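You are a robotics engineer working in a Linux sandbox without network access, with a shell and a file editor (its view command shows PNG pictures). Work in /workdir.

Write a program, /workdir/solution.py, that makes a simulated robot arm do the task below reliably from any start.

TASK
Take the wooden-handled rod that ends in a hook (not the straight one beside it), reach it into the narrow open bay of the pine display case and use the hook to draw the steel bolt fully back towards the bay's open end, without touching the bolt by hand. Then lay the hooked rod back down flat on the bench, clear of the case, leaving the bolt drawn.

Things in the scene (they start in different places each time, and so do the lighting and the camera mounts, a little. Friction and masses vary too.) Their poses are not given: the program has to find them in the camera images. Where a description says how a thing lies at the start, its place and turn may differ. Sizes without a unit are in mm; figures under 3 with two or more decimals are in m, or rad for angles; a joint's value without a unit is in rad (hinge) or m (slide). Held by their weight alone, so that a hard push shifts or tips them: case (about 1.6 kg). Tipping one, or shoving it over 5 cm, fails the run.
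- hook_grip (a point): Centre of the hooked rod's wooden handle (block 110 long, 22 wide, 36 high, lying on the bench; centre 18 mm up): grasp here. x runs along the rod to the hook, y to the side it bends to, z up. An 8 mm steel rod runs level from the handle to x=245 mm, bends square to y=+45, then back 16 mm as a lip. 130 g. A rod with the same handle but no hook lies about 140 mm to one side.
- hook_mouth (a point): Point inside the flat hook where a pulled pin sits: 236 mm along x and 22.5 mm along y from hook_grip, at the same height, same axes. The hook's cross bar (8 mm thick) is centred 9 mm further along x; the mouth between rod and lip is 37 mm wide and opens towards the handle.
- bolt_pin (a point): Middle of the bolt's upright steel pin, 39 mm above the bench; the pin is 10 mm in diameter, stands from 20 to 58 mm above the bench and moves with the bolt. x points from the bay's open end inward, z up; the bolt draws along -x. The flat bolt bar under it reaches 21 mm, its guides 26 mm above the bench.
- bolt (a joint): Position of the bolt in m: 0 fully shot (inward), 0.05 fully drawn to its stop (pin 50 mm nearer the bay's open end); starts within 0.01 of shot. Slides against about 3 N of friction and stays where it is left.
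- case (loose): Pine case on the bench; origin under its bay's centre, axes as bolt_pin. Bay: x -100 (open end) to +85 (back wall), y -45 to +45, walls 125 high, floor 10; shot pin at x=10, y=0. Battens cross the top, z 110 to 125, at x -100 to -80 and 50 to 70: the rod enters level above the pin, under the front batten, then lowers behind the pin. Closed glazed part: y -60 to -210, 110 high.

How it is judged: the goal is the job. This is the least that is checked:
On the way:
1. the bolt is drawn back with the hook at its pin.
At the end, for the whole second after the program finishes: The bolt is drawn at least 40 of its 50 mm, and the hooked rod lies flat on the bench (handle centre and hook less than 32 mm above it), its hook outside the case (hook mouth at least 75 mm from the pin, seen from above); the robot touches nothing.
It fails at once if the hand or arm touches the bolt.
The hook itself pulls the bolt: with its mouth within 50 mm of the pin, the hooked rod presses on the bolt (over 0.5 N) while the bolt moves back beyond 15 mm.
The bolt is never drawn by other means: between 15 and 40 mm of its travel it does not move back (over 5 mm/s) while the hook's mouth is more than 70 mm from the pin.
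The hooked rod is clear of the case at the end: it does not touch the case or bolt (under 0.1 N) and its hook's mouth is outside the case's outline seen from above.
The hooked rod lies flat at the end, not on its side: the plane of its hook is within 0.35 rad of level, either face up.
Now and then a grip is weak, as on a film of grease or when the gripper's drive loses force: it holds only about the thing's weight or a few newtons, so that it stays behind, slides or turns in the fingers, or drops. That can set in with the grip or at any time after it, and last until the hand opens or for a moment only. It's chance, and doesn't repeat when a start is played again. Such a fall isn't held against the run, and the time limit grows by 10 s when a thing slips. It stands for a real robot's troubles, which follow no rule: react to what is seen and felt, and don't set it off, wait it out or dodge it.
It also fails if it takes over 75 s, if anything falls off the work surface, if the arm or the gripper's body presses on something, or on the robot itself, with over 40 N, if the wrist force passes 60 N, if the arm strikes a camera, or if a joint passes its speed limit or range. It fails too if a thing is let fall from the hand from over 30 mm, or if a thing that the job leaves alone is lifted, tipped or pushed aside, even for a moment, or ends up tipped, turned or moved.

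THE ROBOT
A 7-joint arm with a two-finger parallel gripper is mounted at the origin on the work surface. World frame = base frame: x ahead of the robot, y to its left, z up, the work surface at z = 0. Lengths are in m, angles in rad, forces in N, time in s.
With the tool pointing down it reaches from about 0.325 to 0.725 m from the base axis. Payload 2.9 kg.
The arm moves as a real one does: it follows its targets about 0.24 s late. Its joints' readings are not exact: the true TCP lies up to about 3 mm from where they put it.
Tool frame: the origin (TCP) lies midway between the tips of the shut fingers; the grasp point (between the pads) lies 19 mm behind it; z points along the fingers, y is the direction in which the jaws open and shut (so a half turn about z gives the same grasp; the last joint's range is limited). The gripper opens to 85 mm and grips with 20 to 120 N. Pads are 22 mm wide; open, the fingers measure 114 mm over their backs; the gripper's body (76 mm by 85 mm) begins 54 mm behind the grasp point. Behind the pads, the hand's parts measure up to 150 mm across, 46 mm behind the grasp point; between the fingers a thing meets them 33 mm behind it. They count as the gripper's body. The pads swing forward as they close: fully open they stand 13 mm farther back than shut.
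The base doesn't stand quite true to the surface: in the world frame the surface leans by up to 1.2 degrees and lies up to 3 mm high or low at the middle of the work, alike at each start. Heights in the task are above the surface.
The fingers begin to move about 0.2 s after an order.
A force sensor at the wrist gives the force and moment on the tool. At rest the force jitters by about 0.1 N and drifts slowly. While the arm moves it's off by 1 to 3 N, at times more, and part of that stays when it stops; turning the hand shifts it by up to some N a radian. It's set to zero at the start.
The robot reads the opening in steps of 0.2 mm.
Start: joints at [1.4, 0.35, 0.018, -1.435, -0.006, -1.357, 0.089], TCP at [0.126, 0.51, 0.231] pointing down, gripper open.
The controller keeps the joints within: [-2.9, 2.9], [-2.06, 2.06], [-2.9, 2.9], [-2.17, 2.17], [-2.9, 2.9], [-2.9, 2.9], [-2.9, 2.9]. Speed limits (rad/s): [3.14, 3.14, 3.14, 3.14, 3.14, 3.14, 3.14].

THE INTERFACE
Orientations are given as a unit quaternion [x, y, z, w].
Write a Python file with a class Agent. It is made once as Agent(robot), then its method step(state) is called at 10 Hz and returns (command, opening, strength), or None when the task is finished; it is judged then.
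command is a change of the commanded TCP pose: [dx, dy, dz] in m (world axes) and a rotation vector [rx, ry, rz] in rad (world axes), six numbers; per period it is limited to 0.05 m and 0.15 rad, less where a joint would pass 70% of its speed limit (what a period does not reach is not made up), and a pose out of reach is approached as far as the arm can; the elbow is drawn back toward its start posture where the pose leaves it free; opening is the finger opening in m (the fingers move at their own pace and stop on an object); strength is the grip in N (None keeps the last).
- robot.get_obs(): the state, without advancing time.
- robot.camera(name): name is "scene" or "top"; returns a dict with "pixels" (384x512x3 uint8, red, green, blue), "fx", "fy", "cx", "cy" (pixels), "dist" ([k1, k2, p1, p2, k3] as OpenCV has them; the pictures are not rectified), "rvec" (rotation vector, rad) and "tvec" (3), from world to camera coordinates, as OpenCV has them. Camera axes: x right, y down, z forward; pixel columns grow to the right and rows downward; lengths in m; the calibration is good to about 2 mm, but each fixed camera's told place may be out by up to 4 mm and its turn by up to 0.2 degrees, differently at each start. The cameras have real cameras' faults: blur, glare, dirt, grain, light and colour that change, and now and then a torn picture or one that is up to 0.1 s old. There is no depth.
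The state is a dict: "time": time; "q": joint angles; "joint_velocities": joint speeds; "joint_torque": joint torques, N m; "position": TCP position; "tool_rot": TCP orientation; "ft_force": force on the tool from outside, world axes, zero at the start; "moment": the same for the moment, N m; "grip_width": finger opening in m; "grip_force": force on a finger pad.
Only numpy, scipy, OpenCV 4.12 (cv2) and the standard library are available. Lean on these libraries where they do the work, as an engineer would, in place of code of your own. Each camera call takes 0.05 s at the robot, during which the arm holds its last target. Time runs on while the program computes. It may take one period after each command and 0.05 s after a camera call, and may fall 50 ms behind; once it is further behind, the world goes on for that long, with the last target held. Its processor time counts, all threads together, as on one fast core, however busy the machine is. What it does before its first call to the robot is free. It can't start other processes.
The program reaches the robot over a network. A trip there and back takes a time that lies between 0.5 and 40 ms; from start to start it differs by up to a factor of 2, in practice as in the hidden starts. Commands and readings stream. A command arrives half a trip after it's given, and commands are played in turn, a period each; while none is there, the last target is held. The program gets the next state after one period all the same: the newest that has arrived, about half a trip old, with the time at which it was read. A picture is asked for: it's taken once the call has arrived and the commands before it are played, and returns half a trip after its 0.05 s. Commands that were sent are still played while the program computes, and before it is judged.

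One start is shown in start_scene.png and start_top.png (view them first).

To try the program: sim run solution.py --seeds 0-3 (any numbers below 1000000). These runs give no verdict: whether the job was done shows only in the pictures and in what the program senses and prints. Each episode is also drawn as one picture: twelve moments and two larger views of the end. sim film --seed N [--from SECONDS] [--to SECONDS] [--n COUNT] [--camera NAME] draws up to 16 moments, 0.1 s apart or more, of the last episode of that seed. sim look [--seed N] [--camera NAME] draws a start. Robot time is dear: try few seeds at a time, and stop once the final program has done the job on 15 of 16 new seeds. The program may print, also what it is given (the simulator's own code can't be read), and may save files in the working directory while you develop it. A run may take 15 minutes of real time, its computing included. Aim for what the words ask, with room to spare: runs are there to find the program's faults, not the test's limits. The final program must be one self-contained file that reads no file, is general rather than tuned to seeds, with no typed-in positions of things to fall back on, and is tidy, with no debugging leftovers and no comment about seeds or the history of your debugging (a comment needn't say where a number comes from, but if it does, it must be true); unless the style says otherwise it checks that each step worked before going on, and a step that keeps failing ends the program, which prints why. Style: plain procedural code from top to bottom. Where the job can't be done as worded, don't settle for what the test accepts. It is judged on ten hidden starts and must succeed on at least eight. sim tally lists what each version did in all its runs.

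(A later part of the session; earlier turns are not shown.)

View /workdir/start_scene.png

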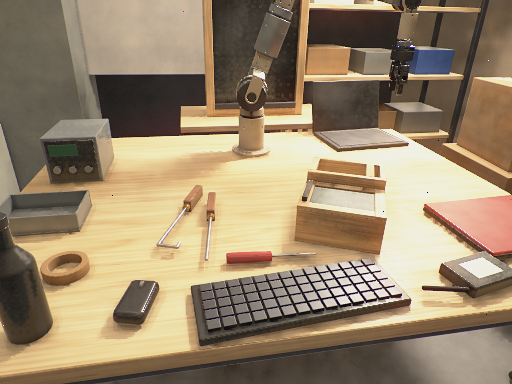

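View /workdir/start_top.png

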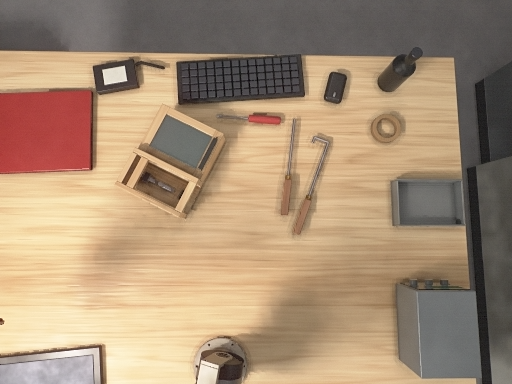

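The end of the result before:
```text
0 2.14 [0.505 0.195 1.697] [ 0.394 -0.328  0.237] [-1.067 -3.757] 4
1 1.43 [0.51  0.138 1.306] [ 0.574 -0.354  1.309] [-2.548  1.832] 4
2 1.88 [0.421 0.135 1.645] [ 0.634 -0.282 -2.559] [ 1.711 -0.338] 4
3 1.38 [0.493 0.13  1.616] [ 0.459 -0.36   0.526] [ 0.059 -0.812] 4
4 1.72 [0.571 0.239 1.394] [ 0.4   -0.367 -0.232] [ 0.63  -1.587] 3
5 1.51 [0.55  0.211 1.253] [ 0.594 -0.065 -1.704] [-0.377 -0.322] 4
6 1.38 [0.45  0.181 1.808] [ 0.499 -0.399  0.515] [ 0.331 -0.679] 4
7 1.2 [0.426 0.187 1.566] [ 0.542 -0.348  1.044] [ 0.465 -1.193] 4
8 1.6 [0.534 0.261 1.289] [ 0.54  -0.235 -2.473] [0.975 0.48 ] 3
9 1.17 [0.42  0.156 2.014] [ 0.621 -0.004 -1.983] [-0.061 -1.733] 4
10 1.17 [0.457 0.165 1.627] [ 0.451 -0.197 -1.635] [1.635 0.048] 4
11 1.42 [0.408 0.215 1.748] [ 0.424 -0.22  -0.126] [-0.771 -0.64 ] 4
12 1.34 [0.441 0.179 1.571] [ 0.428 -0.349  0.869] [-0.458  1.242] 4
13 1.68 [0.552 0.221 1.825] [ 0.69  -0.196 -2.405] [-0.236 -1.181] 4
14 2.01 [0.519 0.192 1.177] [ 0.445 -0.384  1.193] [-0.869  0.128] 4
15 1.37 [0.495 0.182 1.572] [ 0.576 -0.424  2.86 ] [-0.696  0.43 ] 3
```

```bash
cd /workdir; cat solution.py devtail.py > dev.py; sim run dev.py --seeds 12-13
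```

```text
seed 12: ran (42.03 s, 1.38 s of it while the program computed)
  peaks (forces smoothed over 0.04 s; joint_speed as a share of its limit): {'wrist_N': 21.45, 'joint_speed': 0.27}
  printed:
    found 1.7083 [0.441 0.179 0.    1.571 0.    0.   ] [ 0.428 -0.349  0.018  0.869  0.     0.   ]
    weight [ 0.083 -0.261 -1.401 -0.041  0.029  0.008] 0.049955261960122885
    bow (np.float64(0.0), np.float64(0.0)) 0.0
    hold 13.2 0.6 [ 1.547  1.064  0.561 -1.275 -1.428  0.   ]
    hold 17.7 0.55 [-0.27  -3.25   0.101  1.85  12.551  0.   ]
    hold 21.0 0.59 [-0.087 -2.491  0.687  0.341  9.292  0.   ]
    stop False -0.05200000000000002
    hold 25.7 0.54 [-0.173 -3.154  1.081  2.875 -2.507  0.   ]
    hold 29.0 0.6 [  0.19    1.184  -2.003 -10.313 -10.095   0.   ]
    bow (np.float64(0.0), np.float64(0.0)) 0.0
    after [0.441 0.167 0.    1.624 0.    0.   ] [ 0.428 -0.35   0.017  0.884 -0.002 -0.   ]
    done: the bolt is drawn 50 mm and the rod lies flat, clear of the case
    log 85896 39.6833
seed 13: ran (44.02 s, 1.47 s of it while the program computed)
  peaks (forces smoothed over 0.04 s; joint_speed as a share of its limit): {'wrist_N': 10.14, 'joint_speed': 0.35}
  printed:
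    found 2.0083 [0.552 0.221 0.    1.825 0.    0.   ] [ 0.69  -0.196  0.018 -2.405  0.     0.   ]
    weight [ 0.098  0.097 -1.502  0.053 -0.05   0.004] 0.07229548339290096
    bow (np.float64(-0.03), np.float64(0.03)) 0.0008485281374238571
    hold 14.6 0.55 [-2.915 -0.951  0.503 -8.835 15.254  0.   ]
    hold 19.2 0.4 [  0.874  -5.671   0.811  20.614 -10.559   0.   ]
    hold 22.5 0.55 [-2.051 -7.042  2.363 29.228 -3.092  0.   ]
    stop False -0.05199999999999996
    hold 27.5 0.49 [ 1.475 -5.672  1.948 23.057 -5.265  0.   ]
    hold 30.7 0.56 [-2.326 -0.59   0.085  2.604 -4.494  0.   ]
    bow (np.float64(-0.03), np.float64(0.0)) 0.0006
    after [0.554 0.21  0.    1.871 0.    0.   ] [ 0.693 -0.202  0.02  -2.422  0.009  0.   ]
    done: the bolt is drawn 50 mm and the rod lies flat, clear of the case
    log 67848 42.0083
seed 12 drawn, picture: /workdir/pics/film_19_12.png
seed 13 drawn, picture: /workdir/pics/film_19_13.png
2 run
```

```bash
cd /workdir; cat > tr.py <<'E'
import pickle,sys,numpy as np, solution as S
from types import SimpleNamespace as N
np.set_printoptions(precision=3,suppress=True,linewidth=200)
log,looks=pickle.load(open(f'runs/{sys.argv[1]}.pkl','rb'))
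case=S.find_case(S.make_view(looks[0]['shots'][0],np.zeros(2)))
for st,tg,h in log:
    if float(sys.argv[2])<st['time']<float(sys.argv[3]):
        t=S.tool_pose(N(state=st)); r=t@(h if h is not None else np.eye(4))
        m=S.coordinates(np.linalg.inv(case)@r@S.MOUTH)[:3]*1000; c=S.coordinates(np.linalg.inv(case)@tg@(h if h is not None else np.eye(4))@S.MOUTH)[0]*1000
        print('%.1f'%st['time'],m.round(1),round(c,1),'z %.1f'%(t[2,3]*1000),(st['ft_force']@r[:3,:3]).round(1),st['moment']@r[:3,:3],round(st['grip_width']*1000,1),round(st['grip_force']))
E
python3 tr.py 85896 9 36; python3 tr.py 67848 19 28
```

View /workdir/pics/film_19_13.png

```text
9.0 [-363.3 -156.4    7. ] -362.6 z 7.1 [-0.1 -0.4 -0.2] [-0.003 -0.007 -0.002] 52.1 0
9.1 [-363.2 -156.4    6.8] -362.6 z 6.8 [ 0.  -0.5 -0.2] [-0.003 -0.01  -0.004] 52.1 0
9.2 [-363.2 -156.3    6.5] -362.6 z 6.6 [ 0.  -0.5 -0.4] [ 0.005 -0.005 -0.001] 52.1 0
9.3 [-363.1 -156.3    6.3] -362.6 z 6.4 [ 0.1 -0.4 -0.3] [ 0.012 -0.006  0.003] 44.8 0
9.4 [-363.1 -156.2    6. ] -362.6 z 6.2 [-0.  -0.5 -0.3] [ 0.004 -0.006 -0.001] 29.9 0
9.5 [-334.6 -122.4   17.1] -333.5 z 6.3 [ 0.7  1.7 15.1] [-0.076 -0.316  0.013] 20.8 81
9.6 [-334.5 -122.3   17.2] -333.5 z 6.3 [0.2 0.8 6.6] [ 0.021 -0.124  0.008] 20.8 79
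9.7 [-334.5 -122.3   17.2] -333.5 z 6.3 [0.3 0.9 7.5] [ 0.029 -0.166  0.009] 20.8 79
9.8 [-334.5 -122.4   17.2] -333.5 z 6.3 [0.1 0.5 4. ] [-0.033 -0.103  0.004] 20.8 79
9.9 [-333.9 -121.7   18.6] -333.5 z 7.6 [-0.1  0.6 -1.6] [0.037 0.065 0.   ] 20.8 78
10.0 [-333.  -120.4   23.7] -333.5 z 12.8 [-0.1  0.4 -0.9] [-0.011  0.074  0.001] 20.8 78
10.1 [-332.2 -119.1   30.8] -333.5 z 19.8 [-0.1  0.7 -2. ] [0.012 0.08  0.007] 20.8 78
10.2 [-332.9 -120.1   39.9] -333.5 z 28.9 [-0.2  0.3 -1.4] [-0.023  0.075 -0.006] 20.8 78
10.3 [-333.5 -121.1   49.1] -333.5 z 38.1 [ 0.  -0.5 -1.4] [-0.003  0.078 -0.006] 20.8 78
10.4 [-333.8 -121.6   57.7] -333.5 z 46.7 [ 0.2  0.8 -0.6] [-0.009  0.065  0.002] 20.8 78
10.5 [-334.  -121.9   65. ] -333.5 z 54.0 [-0.1  0.5 -0.8] [-0.007  0.066  0.007] 20.8 78
10.6 [-334.1 -122.    70.6] -333.5 z 59.6 [-0.1  0.6 -0.9] [-0.009  0.069 -0.007] 20.8 78
10.7 [-334.2 -122.    74.2] -333.5 z 63.2 [-0.4  0.5 -0.7] [0.007 0.06  0.004] 20.8 78
10.8 [-334.1 -122.    76. ] -333.5 z 65.1 [-0.   0.2 -0.9] [0.004 0.066 0.003] 20.8 78
10.9 [-334.1 -122.    76.9] -333.5 z 65.9 [-0.2  0.4 -1.1] [0.006 0.054 0.012] 20.8 78
11.0 [-334.1 -122.    77.3] -333.5 z 66.4 [-0.1  0.2 -1. ] [-0.003  0.058  0.013] 20.8 78
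11.1 [-334.1 -122.    77.6] -333.5 z 66.6 [-0.1  0.3 -1.2] [-0.009  0.064  0.01 ] 20.8 78
11.2 [-334.2 -122.1   77.7] -328.3 z 66.8 [-0.2  0.2 -1.2] [-0.009  0.056  0.011] 20.8 78
11.3 [-334.3 -122.2   77.9] -317.9 z 66.9 [-0.2  0.5 -1.2] [-0.009  0.057  0.009] 20.8 78
11.4 [-334.  -122.3   78.2] -302.5 z 67.3 [-0.3  0.6 -1.3] [0.002 0.067 0.014] 20.8 78
11.5 [-332.  -121.7   79.5] -282.5 z 68.5 [-0.3  0.1 -0.6] [-0.012  0.067  0.002] 20.8 78
11.6 [-326.9 -118.1   79.4] -263.0 z 68.5 [-0.1  0.5 -0.6] [-0.009  0.077 -0.003] 20.8 78
11.7 [-317.6 -110.5   78.6] -244.1 z 67.9 [-1.3  0.5 -0.9] [-0.013  0.195  0.   ] 20.8 79
11.8 [-299.2 -102.9   78.5] -225.7 z 67.5 [ 0.3  0.6 -1.8] [-0.014  0.046  0.   ] 20.8 78
11.9 [-277.8  -93.8   78.4] -207.9 z 67.3 [ 0.8  0.6 -1.5] [-0.007  0.072 -0.005] 20.8 78
12.0 [-257.1  -83.9   78.4] -190.7 z 67.3 [-0.7 -0.9 -0.8] [-0.002  0.063  0.006] 20.8 78
12.1 [-237.1  -73.3   78.4] -174.1 z 67.3 [ 0.2  0.1 -0.6] [-0.008  0.056  0.008] 20.8 78
12.2 [-218.4  -62.2   78.5] -158.0 z 67.4 [-0.1  1.3 -1.5] [0.002 0.063 0.003] 20.8 78
12.3 [-201.4  -50.4   78.4] -146.3 z 67.3 [ 0.4  0.2 -0.7] [ 0.008  0.062 -0.002] 20.8 78
12.4 [-185.3  -38.7   78.2] -138.7 z 67.2 [ 0.3  0.9 -1.8] [-0.003  0.071  0.003] 20.8 78
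12.5 [-170.   -27.5   78.1] -135.0 z 67.1 [ 0.6  0.2 -0.7] [0.003 0.047 0.004] 20.8 78
12.6 [-157.2  -17.8   78.1] -135.0 z 67.0 [ 0.8  0.7 -0.4] [-0.008  0.039  0.003] 20.8 78
12.7 [-147.7  -10.4   78. ] -135.0 z 67.0 [ 0.9  0.4 -1.8] [-0.005  0.028  0.009] 20.8 78
12.8 [-141.5   -5.4   78. ] -135.0 z 67.0 [ 0.6  0.6 -0.6] [-0.008  0.026  0.004] 20.8 78
12.9 [-138.    -2.7   77.9] -135.0 z 66.9 [ 0.7  0.1 -0.5] [0.003 0.048 0.005] 20.8 78
13.0 [-136.    -1.1   77.7] -135.0 z 66.9 [ 0.5  0.  -1. ] [-0.007  0.03   0.005] 20.8 78
13.1 [-136.4    0.1   77.4] -135.0 z 67.0 [ 0.3  0.3 -1. ] [0.003 0.058 0.001] 20.8 78
13.2 [-134.5    1.3   78.5] -134.5 z 67.0 [ 0.1  0.3 -1. ] [-0.    0.06  0.  ] 20.8 78
13.9 [-134.     0.5   79.5] -134.5 z 67.9 [ 0.   0.4 -0.6] [-0.002  0.061  0.003] 20.8 78
14.0 [-134.     0.5   79.2] -134.5 z 67.4 [ 0.1  0.2 -1. ] [ 0.004  0.056 -0.001] 20.8 78
14.1 [-133.9    0.4   78.9] -134.5 z 67.1 [ 0.2  0.2 -0.8] [ 0.007  0.056 -0.001] 20.8 78
14.2 [-133.9    0.1   78.7] -132.1 z 66.8 [ 0.1  0.1 -1. ] [ 0.007  0.061 -0.   ] 20.8 78
14.3 [-133.9   -0.1   78.5] -127.3 z 66.6 [ 0.   0.4 -0.9] [0.005 0.066 0.001] 20.8 78
14.4 [-133.6   -0.3   78.4] -120.1 z 66.4 [-0.1  0.3 -0.9] [0.007 0.065 0.   ] 20.8 78
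14.5 [-132.7   -0.8   78.3] -110.5 z 66.4 [ 0.1  0.5 -0.8] [0.011 0.066 0.015] 20.8 78
14.6 [-131.1   -2.5   78.3] -100.9 z 66.4 [-0.1  0.5 -0.6] [ 0.013  0.073 -0.003] 20.8 78
14.7 [-127.5   -3.6   77.2] -91.2 z 65.5 [-0.3  0.4 -1.3] [0.029 0.136 0.002] 20.8 78
14.8 [-117.1   -2.4   76.8] -81.6 z 64.5 [-0.1  0.3 -0.7] [-0.002  0.043  0.011] 20.8 78
14.9 [-107.    -1.8   77.3] -72.0 z 65.0 [-0.1  0.9 -0.7] [-0.005  0.053  0.006] 20.8 78
15.0 [-97.3  -1.4  77.7] -62.4 z 65.6 [-0.4  0.4 -1.8] [0.015 0.053 0.003] 20.8 78
15.1 [-87.9  -1.2  78. ] -52.8 z 66.0 [ 0.   0.6 -1.3] [0.001 0.055 0.004] 20.8 78
15.2 [-78.4  -1.1  78.2] -43.1 z 66.2 [ 0.3  0.  -1.1] [ 0.002  0.052 -0.001] 20.8 78
15.3 [-68.9  -1.1  78.3] -33.5 z 66.3 [ 0.1 -0.3 -1.4] [0.007 0.06  0.001] 20.8 78
15.4 [-59.4  -1.1  78.3] -23.9 z 66.3 [ 0.8  0.5 -1.4] [ 0.013  0.068 -0.006] 20.8 78
15.5 [-49.8  -1.   78.3] -14.3 z 66.3 [ 0.5  0.6 -1.3] [ 0.009  0.057 -0.001] 20.8 78
15.6 [-40.3  -1.   78.3] -4.7 z 66.3 [ 0.2  0.  -0.7] [ 0.007  0.066 -0.006] 20.8 78
15.7 [-30.7  -1.   78.3] 5.0 z 66.3 [-0.5  0.4 -1.4] [0.008 0.051 0.007] 20.8 78
15.8 [-21.1  -1.   78.3] 14.6 z 66.3 [-0.1  0.6 -1.5] [0.008 0.05  0.009] 20.8 78
15.9 [-11.5  -1.   78.3] 21.8 z 66.3 [ 0.2  0.5 -1. ] [-0.004  0.063  0.008] 20.8 78
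16.0 [-1.8 -1.  78.3] 26.6 z 66.3 [ 0.2 -0.4 -0.7] [0.008 0.052 0.001] 20.8 78
16.1 [ 7.5 -1.  78.3] 29.0 z 66.3 [ 0.1 -0.3 -0.7] [0.011 0.038 0.011] 20.8 78
16.2 [15.7 -0.8 78.3] 29.0 z 66.3 [ 0.  -0.1 -0.3] [0.014 0.038 0.006] 20.8 78
16.3 [22.6 -0.4 78.3] 29.0 z 66.3 [ 0.1  0.5 -0.7] [0.008 0.037 0.007] 20.8 78
16.4 [28.   0.3 78.1] 29.0 z 66.2 [ 0.3 -0.1 -1.2] [-0.002  0.048  0.003] 20.8 78
16.5 [30.  -0.2 77.8] 29.0 z 66.2 [ 0.2  0.4 -1. ] [0.006 0.054 0.003] 20.8 78
16.6 [30.1 -1.5 76.9] 29.0 z 66.2 [ 0.4  0.4 -0.9] [0.014 0.049 0.005] 20.8 78
16.7 [28.4 -2.6 74.7] 29.0 z 66.5 [-0.4  0.1 -0.8] [0.015 0.033 0.006] 20.8 78
16.8 [26.5 -3.4 71. ] 29.0 z 66.2 [-0.9  0.6 -0.8] [ 0.016  0.116 -0.001] 20.8 78
16.9 [28.1 -2.5 66. ] 29.0 z 64.3 [ 0.3  0.3 -0.7] [ 0.019  0.004 -0.001] 20.8 78
17.0 [28.8 -1.8 60.5] 29.0 z 62.4 [-0.1  0.4 -1.1] [0.007 0.012 0.006] 20.8 78
17.1 [29.4 -1.2 55.3] 29.0 z 60.7 [ 0.2  0.4 -1.1] [ 0.01  -0.013  0.   ] 20.8 78
17.2 [29.8 -0.9 50.9] 29.0 z 59.4 [ 0.3  0.4 -0.9] [ 0.004 -0.029  0.01 ] 20.8 78
17.3 [29.9 -0.7 47.6] 29.0 z 58.5 [ 0.3  0.4 -1.2] [-0.008 -0.034  0.007] 20.8 78
17.4 [29.9 -0.7 45.4] 29.0 z 57.9 [ 0.3  0.7 -0.8] [ 0.007 -0.035  0.006] 20.8 78
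17.5 [29.8 -0.7 44.3] 29.0 z 57.6 [ 0.1  0.4 -0.9] [ 0.006 -0.035  0.012] 20.8 78
17.6 [29.7 -0.6 43.7] 29.0 z 57.4 [ 0.1  0.4 -1. ] [ 0.007 -0.044  0.008] 20.8 78
17.7 [29.5 -0.4 43.3] 28.8 z 57.3 [-0.1  0.3 -0.8] [ 0.01  -0.041  0.009] 20.8 78
18.4 [29.2  0.3 42.6] 27.3 z 57.0 [ 0.2  0.4 -0.8] [ 0.006 -0.045  0.013] 20.8 78
18.5 [29.3  0.4 42.7] 25.1 z 56.9 [ 0.2  0.4 -0.8] [-0.006 -0.054  0.013] 20.8 78
18.6 [28.8  0.5 42.7] 22.1 z 57.0 [-0.1  0.5 -0.8] [ 0.001 -0.049  0.013] 20.8 78
18.7 [28.1  0.5 42.8] 19.1 z 57.0 [-0.1  0.7 -0.9] [ 0.055 -0.042  0.009] 20.8 78
18.8 [27.3  0.2 42.9] 16.2 z 57.1 [ 0.4  0.2 -0.6] [ 0.008 -0.055  0.002] 20.8 78
18.9 [25.1  0.1 43. ] 13.2 z 57.2 [ 0.6  0.1 -0.8] [ 0.008 -0.051  0.006] 20.8 78
19.0 [22.1 -0.2 43.1] 10.2 z 57.3 [ 0.4  0.  -0.8] [ 0.024 -0.049  0.003] 20.8 78
19.1 [18.9 -0.4 43.1] 7.2 z 57.4 [ 0.5  0.4 -0.7] [ 0.018 -0.048  0.004] 20.8 78
19.2 [15.6 -0.5 43.1] 4.3 z 57.4 [ 0.4  0.7 -0.7] [ 0.009 -0.025 -0.004] 20.8 78
19.3 [12.6 -0.6 43.1] 1.3 z 57.5 [ 0.3  0.2 -1.1] [ 0.015 -0.041 -0.004] 20.8 78
19.4 [ 9.6 -0.6 43.1] -1.7 z 57.5 [ 0.4  0.1 -0.5] [ 0.019 -0.038  0.001] 20.8 78
19.5 [ 6.6 -0.6 43.1] -4.6 z 57.5 [ 0.4  0.2 -0.6] [ 0.013 -0.043  0.002] 20.8 78
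19.6 [ 3.7 -0.6 43.1] -7.6 z 57.5 [ 0.4  0.7 -0.7] [ 0.026 -0.235  0.015] 20.8 78
19.7 [ 3.5  0.1 43.2] -10.6 z 57.5 [ 1.1  0.1 -0.4] [-0.03  -0.283 -0.065] 20.8 78
19.8 [ 2.3  1.2 43.3] -13.5 z 57.4 [ 2.5  0.4 -1.2] [ 0.071 -0.568  0.009] 20.8 78
19.9 [-2.1  1.2 43.1] -15.8 z 57.4 [ 2.9  0.4 -0.9] [ 0.059 -0.6    0.018] 20.8 78
20.0 [-6.4  1.3 43.1] -17.3 z 57.5 [ 2.9  0.4 -0.6] [ 0.068 -0.606  0.012] 20.8 78
20.1 [-10.2   1.3  43.1] -18.0 z 57.6 [ 3.5  0.5 -0.1] [ 0.056 -0.603  0.024] 20.8 78
20.2 [-13.3   1.3  43. ] -18.0 z 57.6 [ 2.8  0.6 -0.5] [ 0.077 -0.596  0.029] 20.8 78
20.3 [-15.5   1.2  43. ] -18.0 z 57.6 [ 2.4  0.  -0.2] [ 0.099 -0.589  0.034] 20.8 78
20.4 [-16.9   1.2  43. ] -18.0 z 57.7 [ 2.8  1.3 -0.3] [ 0.137 -0.576  0.061] 20.8 78
20.5 [-17.5   0.7  43. ] -18.0 z 57.7 [ 2.6  0.8 -0.4] [ 0.097 -0.574  0.069] 20.8 78
20.6 [-17.7   0.3  43. ] -18.0 z 57.7 [ 2.8  0.6 -0.6] [ 0.095 -0.565  0.054] 20.8 78
20.7 [-18.    0.1  43. ] -18.0 z 57.7 [ 2.9  0.7 -0.7] [ 0.102 -0.561  0.062] 20.8 78
20.8 [-18.2  -0.2  43. ] -18.0 z 57.7 [ 2.7  0.6 -0.7] [ 0.079 -0.562  0.041] 20.8 78
20.9 [-18.5  -0.3  43. ] -18.0 z 57.7 [ 2.8  0.9 -0.7] [ 0.094 -0.567  0.055] 20.8 78
21.0 [-18.7  -0.6  43. ] -19.0 z 57.7 [ 2.9  0.6 -0.6] [ 0.075 -0.563  0.04 ] 20.8 78
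21.7 [-18.5  -0.7  42.9] -19.7 z 57.8 [ 0.1  0.3 -0.9] [ 0.005 -0.064  0.003] 20.8 78
21.8 [-18.5  -0.6  42.9] -20.8 z 57.8 [ 0.1  0.4 -0.9] [ 0.003 -0.052  0.002] 20.8 78
21.9 [-18.3  -0.5  43. ] -22.1 z 57.8 [ 0.1  0.4 -0.9] [ 0.004 -0.042  0.007] 20.8 78
22.0 [-18.2  -0.2  43.1] -23.5 z 57.7 [ 0.5  0.3 -0.7] [ 0.012 -0.064  0.004] 20.8 78
22.1 [-18.6   0.1  42.9] -24.9 z 57.5 [ 0.6  0.6 -1.1] [ 0.039 -0.137  0.006] 20.8 78
22.2 [-18.8  -0.1  43.1] -26.3 z 57.5 [ 2.2  0.4 -0.8] [ 0.026 -0.389 -0.002] 20.8 78
22.3 [-19.5  -0.1  43.1] -27.7 z 57.4 [ 3.3  0.5 -1. ] [ 0.053 -0.523  0.004] 20.8 78
22.4 [-21.5  -0.1  43. ] -29.1 z 57.5 [ 2.9  0.8 -0.9] [ 0.05  -0.524  0.003] 20.8 78
22.5 [-23.6  -0.1  43. ] -30.5 z 57.6 [ 2.9  0.4 -0.8] [ 0.055 -0.526  0.004] 20.8 78
22.6 [-25.5  -0.1  43. ] -31.9 z 57.6 [ 2.2  0.4 -1. ] [ 0.05  -0.513  0.023] 20.8 78
22.7 [-27.   -0.1  43. ] -33.3 z 57.6 [ 3.1  0.6 -1.2] [ 0.057 -0.526  0.019] 20.8 78
22.8 [-28.5  -0.1  43. ] -34.6 z 57.6 [ 2.7  0.9 -0.8] [ 0.058 -0.523  0.027] 20.8 78
22.9 [-30.   -0.1  43. ] -36.0 z 57.6 [ 2.8  0.4 -1. ] [ 0.057 -0.531  0.013] 20.8 78
23.0 [-31.4  -0.   43. ] -37.4 z 57.6 [ 2.7  0.5 -0.9] [ 0.06  -0.529  0.022] 20.8 78
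23.1 [-32.8  -0.   43. ] -38.8 z 57.6 [ 2.7  0.8 -0.7] [ 0.053 -0.538  0.022] 20.8 78
23.2 [-34.2  -0.   43. ] -40.2 z 57.6 [ 2.7  0.9 -0.8] [ 0.055 -0.534  0.023] 20.8 78
23.3 [-35.6  -0.   43. ] -41.6 z 57.6 [ 3.   0.5 -0.6] [ 0.062 -0.533  0.025] 20.8 78
23.4 [-36.9  -0.   43. ] -43.0 z 57.6 [ 2.9  0.5 -0.7] [ 0.049 -0.53   0.017] 20.8 78
23.5 [-38.3   0.   43. ] -44.4 z 57.6 [ 2.9  0.6 -0.9] [ 0.05  -0.539  0.01 ] 20.8 78
23.6 [-39.5  -0.1  43. ] -45.8 z 57.6 [ 3.5  0.3 -1. ] [ 0.047 -0.601  0.009] 20.8 78
23.7 [-40.9  -0.4  43. ] -47.1 z 57.6 [ 3.1  0.4 -1.1] [ 0.058 -0.594  0.004] 20.8 78
23.8 [-42.3  -0.7  43. ] -48.5 z 57.6 [ 3.1  0.4 -1.2] [ 0.062 -0.592  0.007] 20.8 78
23.9 [-43.7  -1.   43. ] -49.9 z 57.6 [ 3.5  0.4 -1.1] [ 0.055 -0.605  0.003] 20.8 78
24.0 [-45.1  -1.3  43. ] -51.0 z 57.6 [ 3.3  0.5 -0.8] [ 0.03  -0.595 -0.036] 20.8 78
24.1 [-46.5  -1.2  43.1] -51.7 z 57.7 [ 3.6  0.1 -1. ] [-0.034 -0.598 -0.129] 20.8 78
24.2 [-47.9  -1.5  43. ] -52.0 z 57.7 [ 3.4  0.1 -0.9] [-0.033 -0.606 -0.103] 20.8 78
24.3 [-49.1  -1.5  43. ] -52.0 z 57.6 [ 3.1 -0.  -0.9] [-0.054 -0.62  -0.136] 20.8 78
24.4 [-50.   -1.4  43. ] -52.0 z 57.7 [ 3.3 -0.2 -0.8] [-0.075 -0.64  -0.167] 20.8 78
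24.5 [-50.6  -1.3  43. ] -52.0 z 57.7 [ 3.3 -0.2 -0.7] [-0.082 -0.658 -0.189] 20.8 78
24.6 [-50.9  -1.1  43. ] -50.5 z 57.6 [ 3.3 -0.7 -0.8] [-0.118 -0.687 -0.193] 20.8 78
24.7 [-51.   -0.6  43. ] -47.5 z 57.6 [ 3.4 -0.3 -0.4] [-0.07  -0.711 -0.197] 20.8 78
24.8 [-51.   -0.3  43. ] -44.5 z 57.6 [ 3.4 -0.3 -0.4] [-0.07  -0.695 -0.187] 20.8 78
24.9 [-51.   -0.3  43. ] -41.5 z 57.6 [ 3.   0.2 -0.4] [-0.035 -0.614 -0.137] 20.8 78
25.0 [-50.4  -0.5  42.9] -40.0 z 57.7 [ 0.5  0.3 -1.2] [ 0.025 -0.033  0.003] 20.8 78
25.1 [-49.2  -1.7  42.9] -40.0 z 57.7 [-0.   0.7 -1.2] [ 0.009 -0.044  0.005] 20.8 78
25.2 [-47.8  -2.7  42.9] -40.0 z 57.7 [ 0.6  0.3 -1.2] [ 0.001 -0.039  0.005] 20.8 78
25.3 [-44.9  -2.4  42.7] -40.0 z 57.4 [ 0.4  0.5 -1.1] [ 0.003 -0.043  0.005] 20.8 78
25.4 [-41.7  -1.   42.2] -40.0 z 56.9 [-0.  -0.  -1.3] [-0.005 -0.057  0.01 ] 20.8 78
25.5 [-39.7  -0.   41.9] -40.0 z 56.5 [-0.1  0.6 -0.8] [ 0.006 -0.059  0.017] 20.8 78
25.6 [-38.9   0.3  42.1] -40.0 z 56.7 [ 0.1  0.1 -0.7] [ 0.004 -0.046  0.004] 20.8 78
25.7 [-38.6   0.3  42.5] -38.6 z 57.0 [ 0.5  0.5 -0.7] [ 0.006 -0.043 -0.002] 20.8 78
26.4 [-39.    0.3  43.1] -38.6 z 57.6 [ 0.2  0.5 -0.9] [ 0.01  -0.044  0.008] 20.8 78
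26.5 [-39.4   0.2  43.1] -38.6 z 57.6 [ 0.2  0.6 -0.8] [ 0.015 -0.052  0.009] 20.8 78
26.6 [-40.1   1.   43.5] -38.6 z 57.9 [ 0.1  0.3 -0.5] [-0.005 -0.054  0.007] 20.8 78
26.7 [-40.    2.3  45.2] -38.6 z 57.9 [ 0.4  0.3 -0.6] [ 0.001 -0.046  0.005] 20.8 78
26.8 [-39.5   3.9  48.1] -38.6 z 57.8 [-0.1  0.3 -1.4] [ 0.02  -0.039  0.01 ] 20.8 78
26.9 [-39.4   3.2  53.1] -38.6 z 59.4 [-0.1  0.1 -0.5] [-0.003 -0.022  0.011] 20.8 78
27.0 [-39.4   1.9  58.9] -38.6 z 61.3 [ 0.1 -0.1 -1.1] [-0.008  0.001  0.006] 20.8 78
27.1 [-39.5   1.1  64.5] -38.6 z 63.0 [ 0.3  0.  -0.9] [-0.002  0.024  0.001] 20.8 78
27.2 [-39.9   0.4  69.4] -41.0 z 64.4 [ 0.2  0.7 -0.6] [0.002 0.026 0.002] 20.8 78
27.3 [-40.9  -0.2  73.3] -45.8 z 65.5 [-0.   0.2 -0.8] [-0.     0.032  0.01 ] 20.8 78
27.4 [-41.3  -0.3  75.8] -53.0 z 66.3 [ 0.5  0.1 -1.1] [0.007 0.035 0.001] 20.8 78
27.5 [-41.7  -0.1  77.3] -62.7 z 66.7 [ 0.3  0.5 -1. ] [0.007 0.031 0.005] 20.8 78
27.6 [-43.8   0.1  78.6] -72.3 z 67.6 [ 0.3  1.2 -1. ] [0.008 0.04  0.003] 20.8 78
27.7 [-47.3   0.2  80. ] -82.0 z 68.8 [ 0.2  0.9 -1.1] [0.011 0.047 0.002] 20.8 78
27.8 [-54.8  -0.4  80.9] -91.6 z 69.6 [-0.1  0.7 -0.7] [ 0.005  0.077 -0.   ] 20.8 78
27.9 [-64.   -0.4  80.3] -101.3 z 68.8 [-0.6  1.3 -0.8] [0.008 0.051 0.003] 20.8 78
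28.0 [-73.7  -0.4  79.6] -110.9 z 68.1 [-0.1  0.4 -0.8] [0.013 0.051 0.001] 20.8 78
28.1 [-84.1  -0.4  79.1] -120.5 z 67.6 [ 0.4  0.6 -1.2] [ 0.005  0.062 -0.001] 20.8 78
28.2 [-94.1  -0.4  78.8] -127.8 z 67.3 [ 0.3  0.4 -1.2] [0.015 0.057 0.008] 20.8 78
28.3 [-103.9   -0.4   78.6] -132.6 z 67.1 [-0.3  0.2 -0.4] [0.017 0.055 0.005] 20.8 78
28.4 [-113.4   -0.4   78.5] -135.0 z 67.1 [ 0.1 -0.  -0.6] [0.005 0.058 0.008] 20.8 78
28.5 [-122.3   -0.4   78.5] -135.0 z 67.0 [ 0.2  0.6 -0.9] [ 0.01   0.065 -0.006] 20.8 78
28.6 [-130.4   -0.5   78.4] -135.0 z 67.1 [ 0.4 -0.3 -1.3] [0.017 0.055 0.003] 20.8 78
28.7 [-134.8   -0.4   78.4] -135.0 z 67.1 [ 0.4  0.3 -1.2] [0.011 0.049 0.002] 20.8 78
28.8 [-135.6   -0.3   78.4] -135.0 z 67.2 [ 0.1  0.1 -0.8] [0.003 0.054 0.001] 20.8 78
28.9 [-136.2   -0.3   78.5] -135.0 z 67.1 [ 0.1  0.5 -0.8] [ 0.006  0.059 -0.004] 20.8 78
29.0 [-136.1   -0.4   78.6] -139.8 z 67.1 [-0.1  0.5 -0.9] [0.012 0.063 0.002] 20.8 78
29.7 [-135.5   -0.1   78.5] -147.4 z 66.9 [ 0.1  0.4 -1. ] [0.002 0.06  0.001] 20.8 78
29.8 [-135.7   -0.4   78.5] -159.0 z 66.9 [ 0.1  0.3 -0.9] [-0.     0.056 -0.002] 20.8 78
29.9 [-136.5   -2.2   78.6] -175.0 z 67.0 [ 0.1  0.5 -0.8] [0.013 0.056 0.003] 20.8 78
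30.0 [-139.    -5.7   78.4] -191.5 z 67.0 [ 1.8 -1.  -1. ] [-0.056 -0.113  0.009] 20.8 78
30.1 [-150.3  -12.7   78.1] -208.7 z 67.0 [ 0.9  0.6 -1.6] [0.008 0.05  0.005] 20.8 78
30.2 [-163.7  -21.9   78.1] -226.4 z 66.9 [ 1.4  1.  -1.2] [-0.002  0.043 -0.003] 20.8 78
30.3 [-179.   -32.3   78.1] -244.6 z 66.9 [-0.2  0.3 -2.2] [-0.001  0.06   0.008] 20.8 78
30.4 [-195.3  -43.3   78.1] -263.5 z 66.8 [-1.1  1.  -0.7] [0.002 0.057 0.004] 20.8 78
30.5 [-212.3  -54.5   78.1] -282.8 z 66.7 [ 0.2  1.3 -0.7] [0.004 0.063 0.007] 20.8 78
30.6 [-229.9  -65.7   78.1] -302.7 z 66.6 [-0.7  0.5 -1.4] [0.003 0.064 0.001] 20.8 78
30.7 [-248.2  -76.8   78. ] -318.0 z 66.6 [ 0.4  0.  -1.3] [ 0.008  0.064 -0.001] 20.8 78
30.8 [-267.   -87.8   77.9] -328.3 z 66.5 [-0.1  0.1 -1.3] [-0.009  0.076  0.001] 20.8 78
30.9 [-285.9  -98.1   77.8] -333.5 z 66.4 [ 0.8 -0.1 -2.2] [-0.009  0.066  0.007] 20.8 78
31.0 [-303.3 -106.6   77.8] -333.5 z 66.4 [-0.3  0.8 -1.6] [-0.015  0.071  0.002] 20.8 78
31.1 [-318.5 -112.5   77.8] -333.5 z 66.4 [-0.7  0.2  0.4] [-0.008  0.067  0.001] 20.8 78
31.2 [-328.5 -116.3   77.7] -333.5 z 66.5 [ 0.2  0.4 -0.6] [-0.006  0.1   -0.002] 20.8 78
31.3 [-331.7 -119.1   78. ] -333.5 z 66.7 [ 0.3  0.5 -0.6] [-0.005  0.065  0.007] 20.8 78
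31.4 [-332.5 -121.2   78.5] -333.5 z 66.5 [-0.2  0.6 -0.8] [-0.01   0.046  0.007] 20.8 78
31.5 [-332.3 -121.8   78. ] -333.5 z 66.1 [-0.1  0.5 -0.6] [-0.009  0.061  0.006] 20.8 78
31.6 [-331.8 -122.2   77.5] -333.5 z 65.7 [-0.5  0.6 -0.6] [-0.005  0.062  0.007] 20.8 78
31.7 [-331.5 -123.3   77. ] -333.5 z 65.3 [-0.3  0.8 -0.5] [0.009 0.053 0.007] 20.8 78
31.8 [-331.3 -124.6   74.6] -333.5 z 63.1 [-0.2 -0.5 -0.7] [-0.026  0.056  0.005] 20.8 78
31.9 [-329.7 -124.2   70.4] -333.5 z 58.6 [ 0.8  0.5 -0.7] [ 0.019 -0.005  0.004] 20.8 78
32.0 [-331.2 -123.    65.6] -333.5 z 54.1 [-0.6  0.4 -1. ] [0.012 0.073 0.002] 20.8 78
32.1 [-331.9 -122.4   60.9] -333.5 z 49.4 [-0.1  0.4 -0.7] [ 0.009  0.06  -0.004] 20.8 78
32.2 [-332.4 -122.1   56.2] -333.5 z 44.7 [-0.3  0.4 -0.9] [0.004 0.062 0.007] 20.8 78
32.3 [-332.6 -121.9   51.6] -333.5 z 40.1 [-0.4  0.4 -0.3] [-0.     0.061  0.004] 20.8 78
32.4 [-332.7 -121.8   46.9] -333.5 z 35.5 [ 0.1  0.7 -1.2] [0.005 0.067 0.004] 20.8 78
32.5 [-332.7 -121.8   42.5] -333.5 z 31.0 [-0.6  0.  -1.3] [ 0.     0.066 -0.002] 20.8 78
32.6 [-332.7 -121.7   38.6] -333.5 z 27.2 [ 0.3  0.7 -1. ] [ 0.004  0.071 -0.   ] 20.8 78
32.7 [-332.6 -121.7   35.7] -333.5 z 24.2 [ 0.1  0.7 -1. ] [ 0.012  0.067 -0.006] 20.8 78
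32.8 [-332.6 -121.7   33.7] -333.5 z 22.3 [-0.2  0.6 -0.9] [0.009 0.051 0.012] 20.8 78
32.9 [-332.6 -121.7   32.6] -333.5 z 21.1 [-0.   0.4 -1.1] [-0.003  0.068  0.003] 20.8 78
33.0 [-332.6 -121.7   31.7] -333.5 z 20.2 [-0.2  0.5 -1. ] [-0.001  0.063  0.014] 20.8 78
33.1 [-332.6 -121.8   30.7] -333.5 z 19.3 [-0.5  0.4 -0.8] [0.001 0.053 0.003] 20.8 78
33.2 [-332.6 -121.7   29.7] -333.5 z 18.2 [-0.1  0.2 -1.2] [0.005 0.056 0.003] 20.8 78
33.3 [-332.6 -121.7   28.6] -333.5 z 17.1 [-0.1  0.5 -0.8] [-0.     0.058  0.006] 20.8 78
33.4 [-332.6 -121.7   27.4] -333.5 z 15.9 [-0.2  0.5 -0.9] [-0.004  0.057  0.001] 20.8 78
33.5 [-332.6 -121.7   26.2] -333.5 z 14.8 [-0.   0.7 -1.1] [0.004 0.058 0.01 ] 20.8 78
33.6 [-332.6 -121.7   25.1] -333.5 z 13.6 [-0.   0.4 -1.3] [0.002 0.065 0.006] 20.8 78
33.7 [-332.6 -121.7   23.9] -333.5 z 12.4 [ 0.2  0.6 -0.9] [0.005 0.062 0.004] 20.8 78
33.8 [-332.6 -121.7   22.7] -333.5 z 11.2 [ 0.  -0.1 -0.8] [0.007 0.064 0.002] 20.8 78
33.9 [-332.6 -121.7   21.5] -333.5 z 10.0 [-0.  -0.1 -1. ] [ 0.011  0.066 -0.002] 20.8 78
34.0 [-332.6 -121.7   20.3] -333.5 z 8.8 [ 0.2  0.5 -0.8] [ 0.01   0.062 -0.005] 20.8 78
34.1 [-332.6 -121.7   19.1] -333.5 z 7.7 [ 0.1  0.2 -1. ] [0.009 0.051 0.008] 20.8 78
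34.2 [-332.6 -121.7   17.9] -333.5 z 6.5 [0.2 0.4 0.9] [-0.006  0.051  0.004] 20.8 78
34.3 [-332.3 -121.2   17.7] -332.3 z 6.3 [0.3 0.9 6.9] [ 0.029 -0.25   0.012] 20.8 79
34.4 [-332.3 -121.2   17.6] -332.3 z 6.2 [ 0.6  3.9 14.1] [ 0.545 -0.34   0.017] 20.8 80
34.5 [-332.3 -121.2   17.5] -332.3 z 6.2 [ 0.6  5.  17.6] [ 0.742 -0.372  0.012] 20.8 81
34.6 [-362.8 -155.3    5.4] -362.8 z 6.2 [  0.3  -5.2 -18.8] [ 0.793  0.373 -0.011] 20.8 81
34.7 [-362.8 -155.3    5.4] -362.8 z 6.2 [  0.2  -5.2 -19.2] [ 0.769  0.375 -0.008] 20.8 81
34.8 [-362.8 -155.4    5.3] -362.8 z 6.2 [  0.3  -5.2 -20.3] [ 0.798  0.393 -0.005] 20.8 81
34.9 [-361.9 -155.2    3.8] -362.8 z 4.4 [ 1.  -0.5  1.6] [ 0.037  0.098 -0.009] 27.9 0
35.0 [-361.2 -154.8    3.6] -362.8 z 4.2 [-0.2 -1.  -0.2] [ 0.044  0.004 -0.013] 42.8 0
35.1 [-361.  -154.4    3.5] -362.8 z 4.2 [-0.2 -0.6  0.4] [ 0.019 -0.002 -0.009] 51.9 0
35.2 [-361.2 -154.5    3.5] -362.8 z 4.2 [ 0.  -0.7  0.1] [ 0.027 -0.001 -0.001] 52.1 0
35.3 [-361.3 -154.6    3.4] -362.8 z 4.1 [-0.5 -0.2  0. ] [-0.012 -0.002 -0.005] 52.1 0
35.4 [-361.2 -154.4    3.4] -362.8 z 4.2 [-0.1 -0.5 -0. ] [ 0.006 -0.003 -0.007] 52.1 0
35.5 [-361.6 -155.     5.2] -362.8 z 5.8 [ 0.3 -0.2  0.1] [-0.007  0.004  0.001] 52.1 0
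35.6 [-361.  -154.3    9.6] -362.8 z 10.2 [ 0.5 -0.5  0.3] [-0.017 -0.009  0.001] 52.1 0
35.7 [-359.5 -152.2   18.6] -362.8 z 19.5 [-0.6 -1.1  0.3] [ 0.023 -0.01  -0.008] 52.1 0
35.8 [-360.2 -153.1   35.3] -362.8 z 36.1 [-0.7 -0.4 -0. ] [-0.011  0.002 -0.002] 52.1 0
35.9 [-360.5 -153.6   56.9] -362.8 z 57.7 [ 0.9 -0.5  0.9] [-0.01  -0.005 -0.008] 52.1 0
36.0 [-360.8 -154.1   81.7] -362.8 z 82.4 [ 0.5 -0.7  1. ] [ 0.002 -0.01  -0.004] 52.1 0
19.1 [28.2  0.2 43.3] 29.0 z 57.6 [ 0.1 -1.4 -1.5] [ 0.01  -0.02  -0.043] 20.8 78
19.2 [27.8  0.3 42.9] 27.0 z 57.5 [ 0.1 -1.4 -1.6] [ 0.009 -0.018 -0.044] 20.8 78
19.9 [28.9  0.5 42.5] 25.6 z 56.7 [ 0.2 -1.3 -1.5] [ 0.006 -0.021 -0.038] 20.8 78
20.0 [28.8  0.5 42.5] 23.5 z 56.7 [ 0.5 -1.5 -1.5] [ 0.012 -0.028 -0.045] 20.8 78
20.1 [28.4  0.4 42.5] 20.6 z 56.7 [ 0.4 -1.3 -1.6] [ 0.006 -0.024 -0.044] 20.8 78
20.2 [27.3  0.5 42.5] 17.7 z 56.6 [ 0.2 -0.8 -1.3] [ 0.01  -0.027 -0.042] 20.8 78
20.3 [25.6  0.8 42.4] 14.9 z 56.5 [ 0.3 -1.  -1.4] [ 0.004 -0.03  -0.04 ] 20.8 78
20.4 [23.3  1.3 42.4] 12.0 z 56.5 [ 0.5 -1.6 -1.7] [ 0.01  -0.023 -0.052] 20.8 78
20.5 [20.8  1.8 42.2] 9.2 z 56.2 [ 0.  -1.8 -1.6] [-0.008 -0.013 -0.045] 20.8 78
20.6 [18.1  2.  41.8] 6.3 z 55.7 [ 0.1 -1.8 -2. ] [ 0.011 -0.024 -0.039] 20.8 78
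20.7 [15.2  1.  42.2] 3.4 z 56.2 [ 0.2 -1.5 -1.9] [ 0.006 -0.025 -0.042] 20.8 78
20.8 [12.3  0.3 42.4] 0.6 z 56.5 [-0.4 -0.9 -1.6] [ 0.003 -0.019 -0.044] 20.8 78
20.9 [ 9.5  0.1 42.6] -2.3 z 56.6 [ 0.6 -1.4 -1.6] [ 0.011 -0.015 -0.035] 20.8 78
21.0 [ 7.8  0.4 42.7] -5.1 z 56.4 [ 2.3 -1.4 -1.8] [-0.013 -0.378 -0.155] 20.8 78
21.1 [ 8.   0.8 42.8] -8.0 z 56.7 [ 0.6 -1.6 -1.7] [-0.011 -0.109 -0.064] 20.8 78
21.2 [ 6.6  0.9 43. ] -10.9 z 56.5 [ 3.2 -1.6 -1.8] [-0.009 -0.528 -0.126] 20.8 78
21.3 [ 2.1  1.  43. ] -13.7 z 56.4 [ 3.  -2.2 -2.3] [ 0.017 -0.524 -0.079] 20.8 78
21.4 [-2.4  0.8 42.9] -15.9 z 56.4 [ 3.1 -1.1 -1.8] [ 0.058 -0.553 -0.036] 20.8 78
21.5 [-6.6  0.8 42.9] -17.3 z 56.6 [ 3.3 -1.2 -1.9] [ 0.062 -0.543 -0.026] 20.8 78
21.6 [-10.1   0.8  42.9] -18.0 z 56.6 [ 3.  -1.1 -1.6] [ 0.061 -0.538 -0.031] 20.8 78
21.7 [-12.8   0.8  42.9] -18.0 z 56.6 [ 2.5 -1.1 -1.8] [ 0.062 -0.527 -0.028] 20.8 78
21.8 [-14.8   0.8  42.9] -18.0 z 56.6 [ 2.4 -0.7 -1.3] [ 0.06  -0.516 -0.032] 20.8 78
21.9 [-16.    0.8  42.9] -18.0 z 56.7 [ 2.6 -1.2 -1.5] [ 0.052 -0.51  -0.028] 20.8 78
22.0 [-16.5   0.8  42.9] -18.0 z 56.7 [ 2.7 -1.2 -1.3] [ 0.055 -0.504 -0.029] 20.8 78
22.1 [-16.7   0.8  42.9] -18.0 z 56.7 [ 2.6 -1.3 -1.5] [ 0.057 -0.504 -0.027] 20.8 78
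22.2 [-16.7   0.8  42.9] -18.0 z 56.6 [ 2.7 -1.3 -1.5] [ 0.053 -0.51  -0.033] 20.8 78
22.3 [-16.8   0.8  42.9] -18.0 z 56.6 [ 2.7 -1.3 -1.3] [ 0.053 -0.52  -0.031] 20.8 78
22.4 [-16.8   0.8  42.8] -18.0 z 56.6 [ 2.7 -1.4 -1.3] [ 0.066 -0.522 -0.02 ] 20.8 78
22.5 [-16.8   0.6  42.8] -17.2 z 56.5 [ 2.7 -1.  -1.2] [ 0.111 -0.529  0.034] 20.8 78
23.2 [-16.8  -0.2  42.7] -17.9 z 56.5 [ 2.7 -1.1 -1.4] [ 0.084 -0.52  -0.004] 20.8 78
23.3 [-16.9  -0.2  42.7] -18.9 z 56.5 [ 2.6 -1.1 -1.3] [ 0.086 -0.536  0.001] 20.8 78
23.4 [-17.   -0.3  42.8] -20.2 z 56.4 [ 2.8 -1.1 -1.5] [ 0.094 -0.536  0.015] 20.8 78
23.5 [-17.5  -0.3  42.7] -21.6 z 56.4 [ 2.8 -1.1 -1.5] [ 0.105 -0.562  0.021] 20.8 78
23.6 [-18.3  -0.2  42.7] -22.9 z 56.4 [ 2.8 -0.9 -1.3] [ 0.075 -0.573 -0.027] 20.8 78
23.7 [-19.3  -0.2  42.7] -24.3 z 56.4 [ 2.6 -1.1 -1.5] [ 0.054 -0.557 -0.033] 20.8 78
23.8 [-20.5  -0.2  42.7] -25.6 z 56.4 [ 2.8 -0.9 -1.6] [ 0.051 -0.564 -0.035] 20.8 78
23.9 [-21.7  -0.2  42.9] -27.0 z 56.6 [ 2.9 -0.5 -1.6] [ 0.06  -0.528 -0.033] 20.8 78
24.0 [-23.3  -0.3  43.4] -28.3 z 57.3 [ 2.8 -1.1 -2.1] [ 0.052 -0.453 -0.037] 20.8 78
24.1 [-24.7  -0.6  43.8] -29.7 z 57.8 [ 2.8 -1.2 -1.9] [ 0.053 -0.455 -0.033] 20.8 78
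24.2 [-26.   -0.7  43.6] -31.0 z 57.5 [ 2.9 -0.8 -1.7] [ 0.054 -0.524 -0.033] 20.8 78
24.3 [-27.3  -0.7  43.4] -32.4 z 57.3 [ 3.2 -1.2 -1.4] [ 0.061 -0.57  -0.034] 20.8 78
24.4 [-28.6  -0.7  43.2] -33.7 z 57.1 [ 2.9 -1.3 -1.3] [ 0.058 -0.608 -0.037] 20.8 78
24.5 [-30.   -0.7  43.2] -35.1 z 57.1 [ 2.5 -0.9 -0.9] [ 0.066 -0.632 -0.037] 20.8 78
24.6 [-31.3  -0.7  43.1] -36.4 z 57.0 [ 2.7 -0.9 -1.3] [ 0.069 -0.642 -0.033] 20.8 78
24.7 [-32.7  -0.7  43.1] -37.8 z 57.0 [ 2.5 -1.2 -1.3] [ 0.07  -0.643 -0.042] 20.8 78
24.8 [-34.1  -0.7  43. ] -39.2 z 57.0 [ 2.7 -1.  -1.2] [ 0.071 -0.651 -0.03 ] 20.8 78
24.9 [-35.4  -0.7  43. ] -40.5 z 57.0 [ 2.7 -1.  -0.9] [ 0.073 -0.65  -0.036] 20.8 78
25.0 [-36.8  -0.7  43. ] -41.9 z 57.0 [ 3.2 -1.  -0.9] [ 0.067 -0.657 -0.037] 20.8 78
25.1 [-38.1  -0.6  43. ] -43.2 z 57.0 [ 3.  -1.1 -1. ] [ 0.057 -0.658 -0.057] 20.8 78
25.2 [-39.5  -0.6  43.1] -44.6 z 57.1 [ 2.5 -1.1 -0.6] [ 0.044 -0.658 -0.07 ] 20.8 78
25.3 [-40.9  -0.6  43.1] -45.9 z 57.1 [ 2.7 -1.5 -0.7] [ 0.029 -0.657 -0.072] 20.8 78
25.4 [-41.5  -0.6  43.1] -47.3 z 57.0 [ 4.1 -1.2 -1.1] [ 0.025 -0.885 -0.107] 20.8 79
25.5 [-42.6  -0.7  43.1] -48.6 z 57.0 [ 3.6 -1.4 -1. ] [ 0.013 -0.84  -0.13 ] 20.8 79
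25.6 [-44.2  -0.8  43.2] -50.0 z 57.0 [ 4.  -1.5 -1.3] [-0.016 -0.879 -0.163] 20.8 79
25.7 [-46.   -0.9  43.2] -51.0 z 57.2 [ 3.7 -1.8 -1.2] [-0.051 -0.839 -0.209] 20.8 79
25.8 [-47.4  -0.9  43.2] -51.7 z 57.2 [ 3.9 -1.9 -0.8] [-0.077 -0.85  -0.239] 20.8 79
25.9 [-48.8  -0.9  43.2] -52.0 z 57.3 [ 3.9 -1.9 -0.8] [-0.096 -0.853 -0.278] 20.8 79
26.0 [-50.   -0.9  43.2] -52.0 z 57.3 [ 4.1 -2.2 -1. ] [-0.113 -0.857 -0.293] 20.8 79
26.1 [-50.9  -0.7  43.1] -52.0 z 57.3 [ 4.  -1.9 -1. ] [-0.099 -0.846 -0.276] 20.8 79
26.2 [-51.4  -0.7  43.1] -52.0 z 57.3 [ 4.  -2.1 -1.1] [-0.111 -0.853 -0.292] 20.8 79
26.3 [-51.7  -0.7  43.1] -50.5 z 57.3 [ 4.  -2.1 -1. ] [-0.117 -0.852 -0.3  ] 20.8 79
26.4 [-51.8  -0.6  43.1] -47.5 z 57.3 [ 4.1 -2.  -0.9] [-0.106 -0.851 -0.277] 20.8 79
26.5 [-51.8  -0.5  43.1] -44.5 z 57.3 [ 3.9 -2.2 -1. ] [-0.104 -0.824 -0.265] 20.8 79
26.6 [-51.8  -0.6  43.1] -41.5 z 57.3 [ 4.  -1.9 -1. ] [-0.056 -0.836 -0.215] 20.8 79
26.7 [-51.6  -0.9  42.8] -40.0 z 57.5 [ 1.7 -1.3 -1.3] [ 0.032 -0.409 -0.071] 20.8 78
26.8 [-50.5  -1.5  42.4] -40.0 z 57.3 [-0.1 -1.6 -1.2] [-0.02  -0.015 -0.036] 20.8 78
26.9 [-48.5  -0.3  41. ] -40.0 z 55.7 [ 0.2 -1.5 -1.6] [ 0.012 -0.015 -0.047] 20.8 78
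27.0 [-46.9   0.3  40.1] -40.0 z 54.6 [ 0.2 -1.3 -2. ] [ 0.017 -0.033 -0.043] 20.8 78
27.1 [-45.7   0.1  40.8] -40.0 z 55.4 [-0.2 -1.3 -1.2] [ 0.005  0.001 -0.038] 20.8 78
27.2 [-43.5  -0.1  41.7] -40.0 z 56.3 [ 0.5 -1.3 -1.3] [ 0.004 -0.015 -0.044] 20.8 78
27.3 [-41.8  -0.1  42.2] -40.0 z 56.9 [-0.1 -1.6 -1.7] [-0.001 -0.03  -0.042] 20.8 78
27.4 [-41.   -0.2  42.5] -40.0 z 57.2 [ 0.1 -1.4 -1.6] [ 0.004 -0.012 -0.043] 20.8 78
27.5 [-40.5  -0.3  42.8] -40.5 z 57.3 [ 0.  -1.5 -1.6] [ 0.005 -0.025 -0.042] 20.8 78
```

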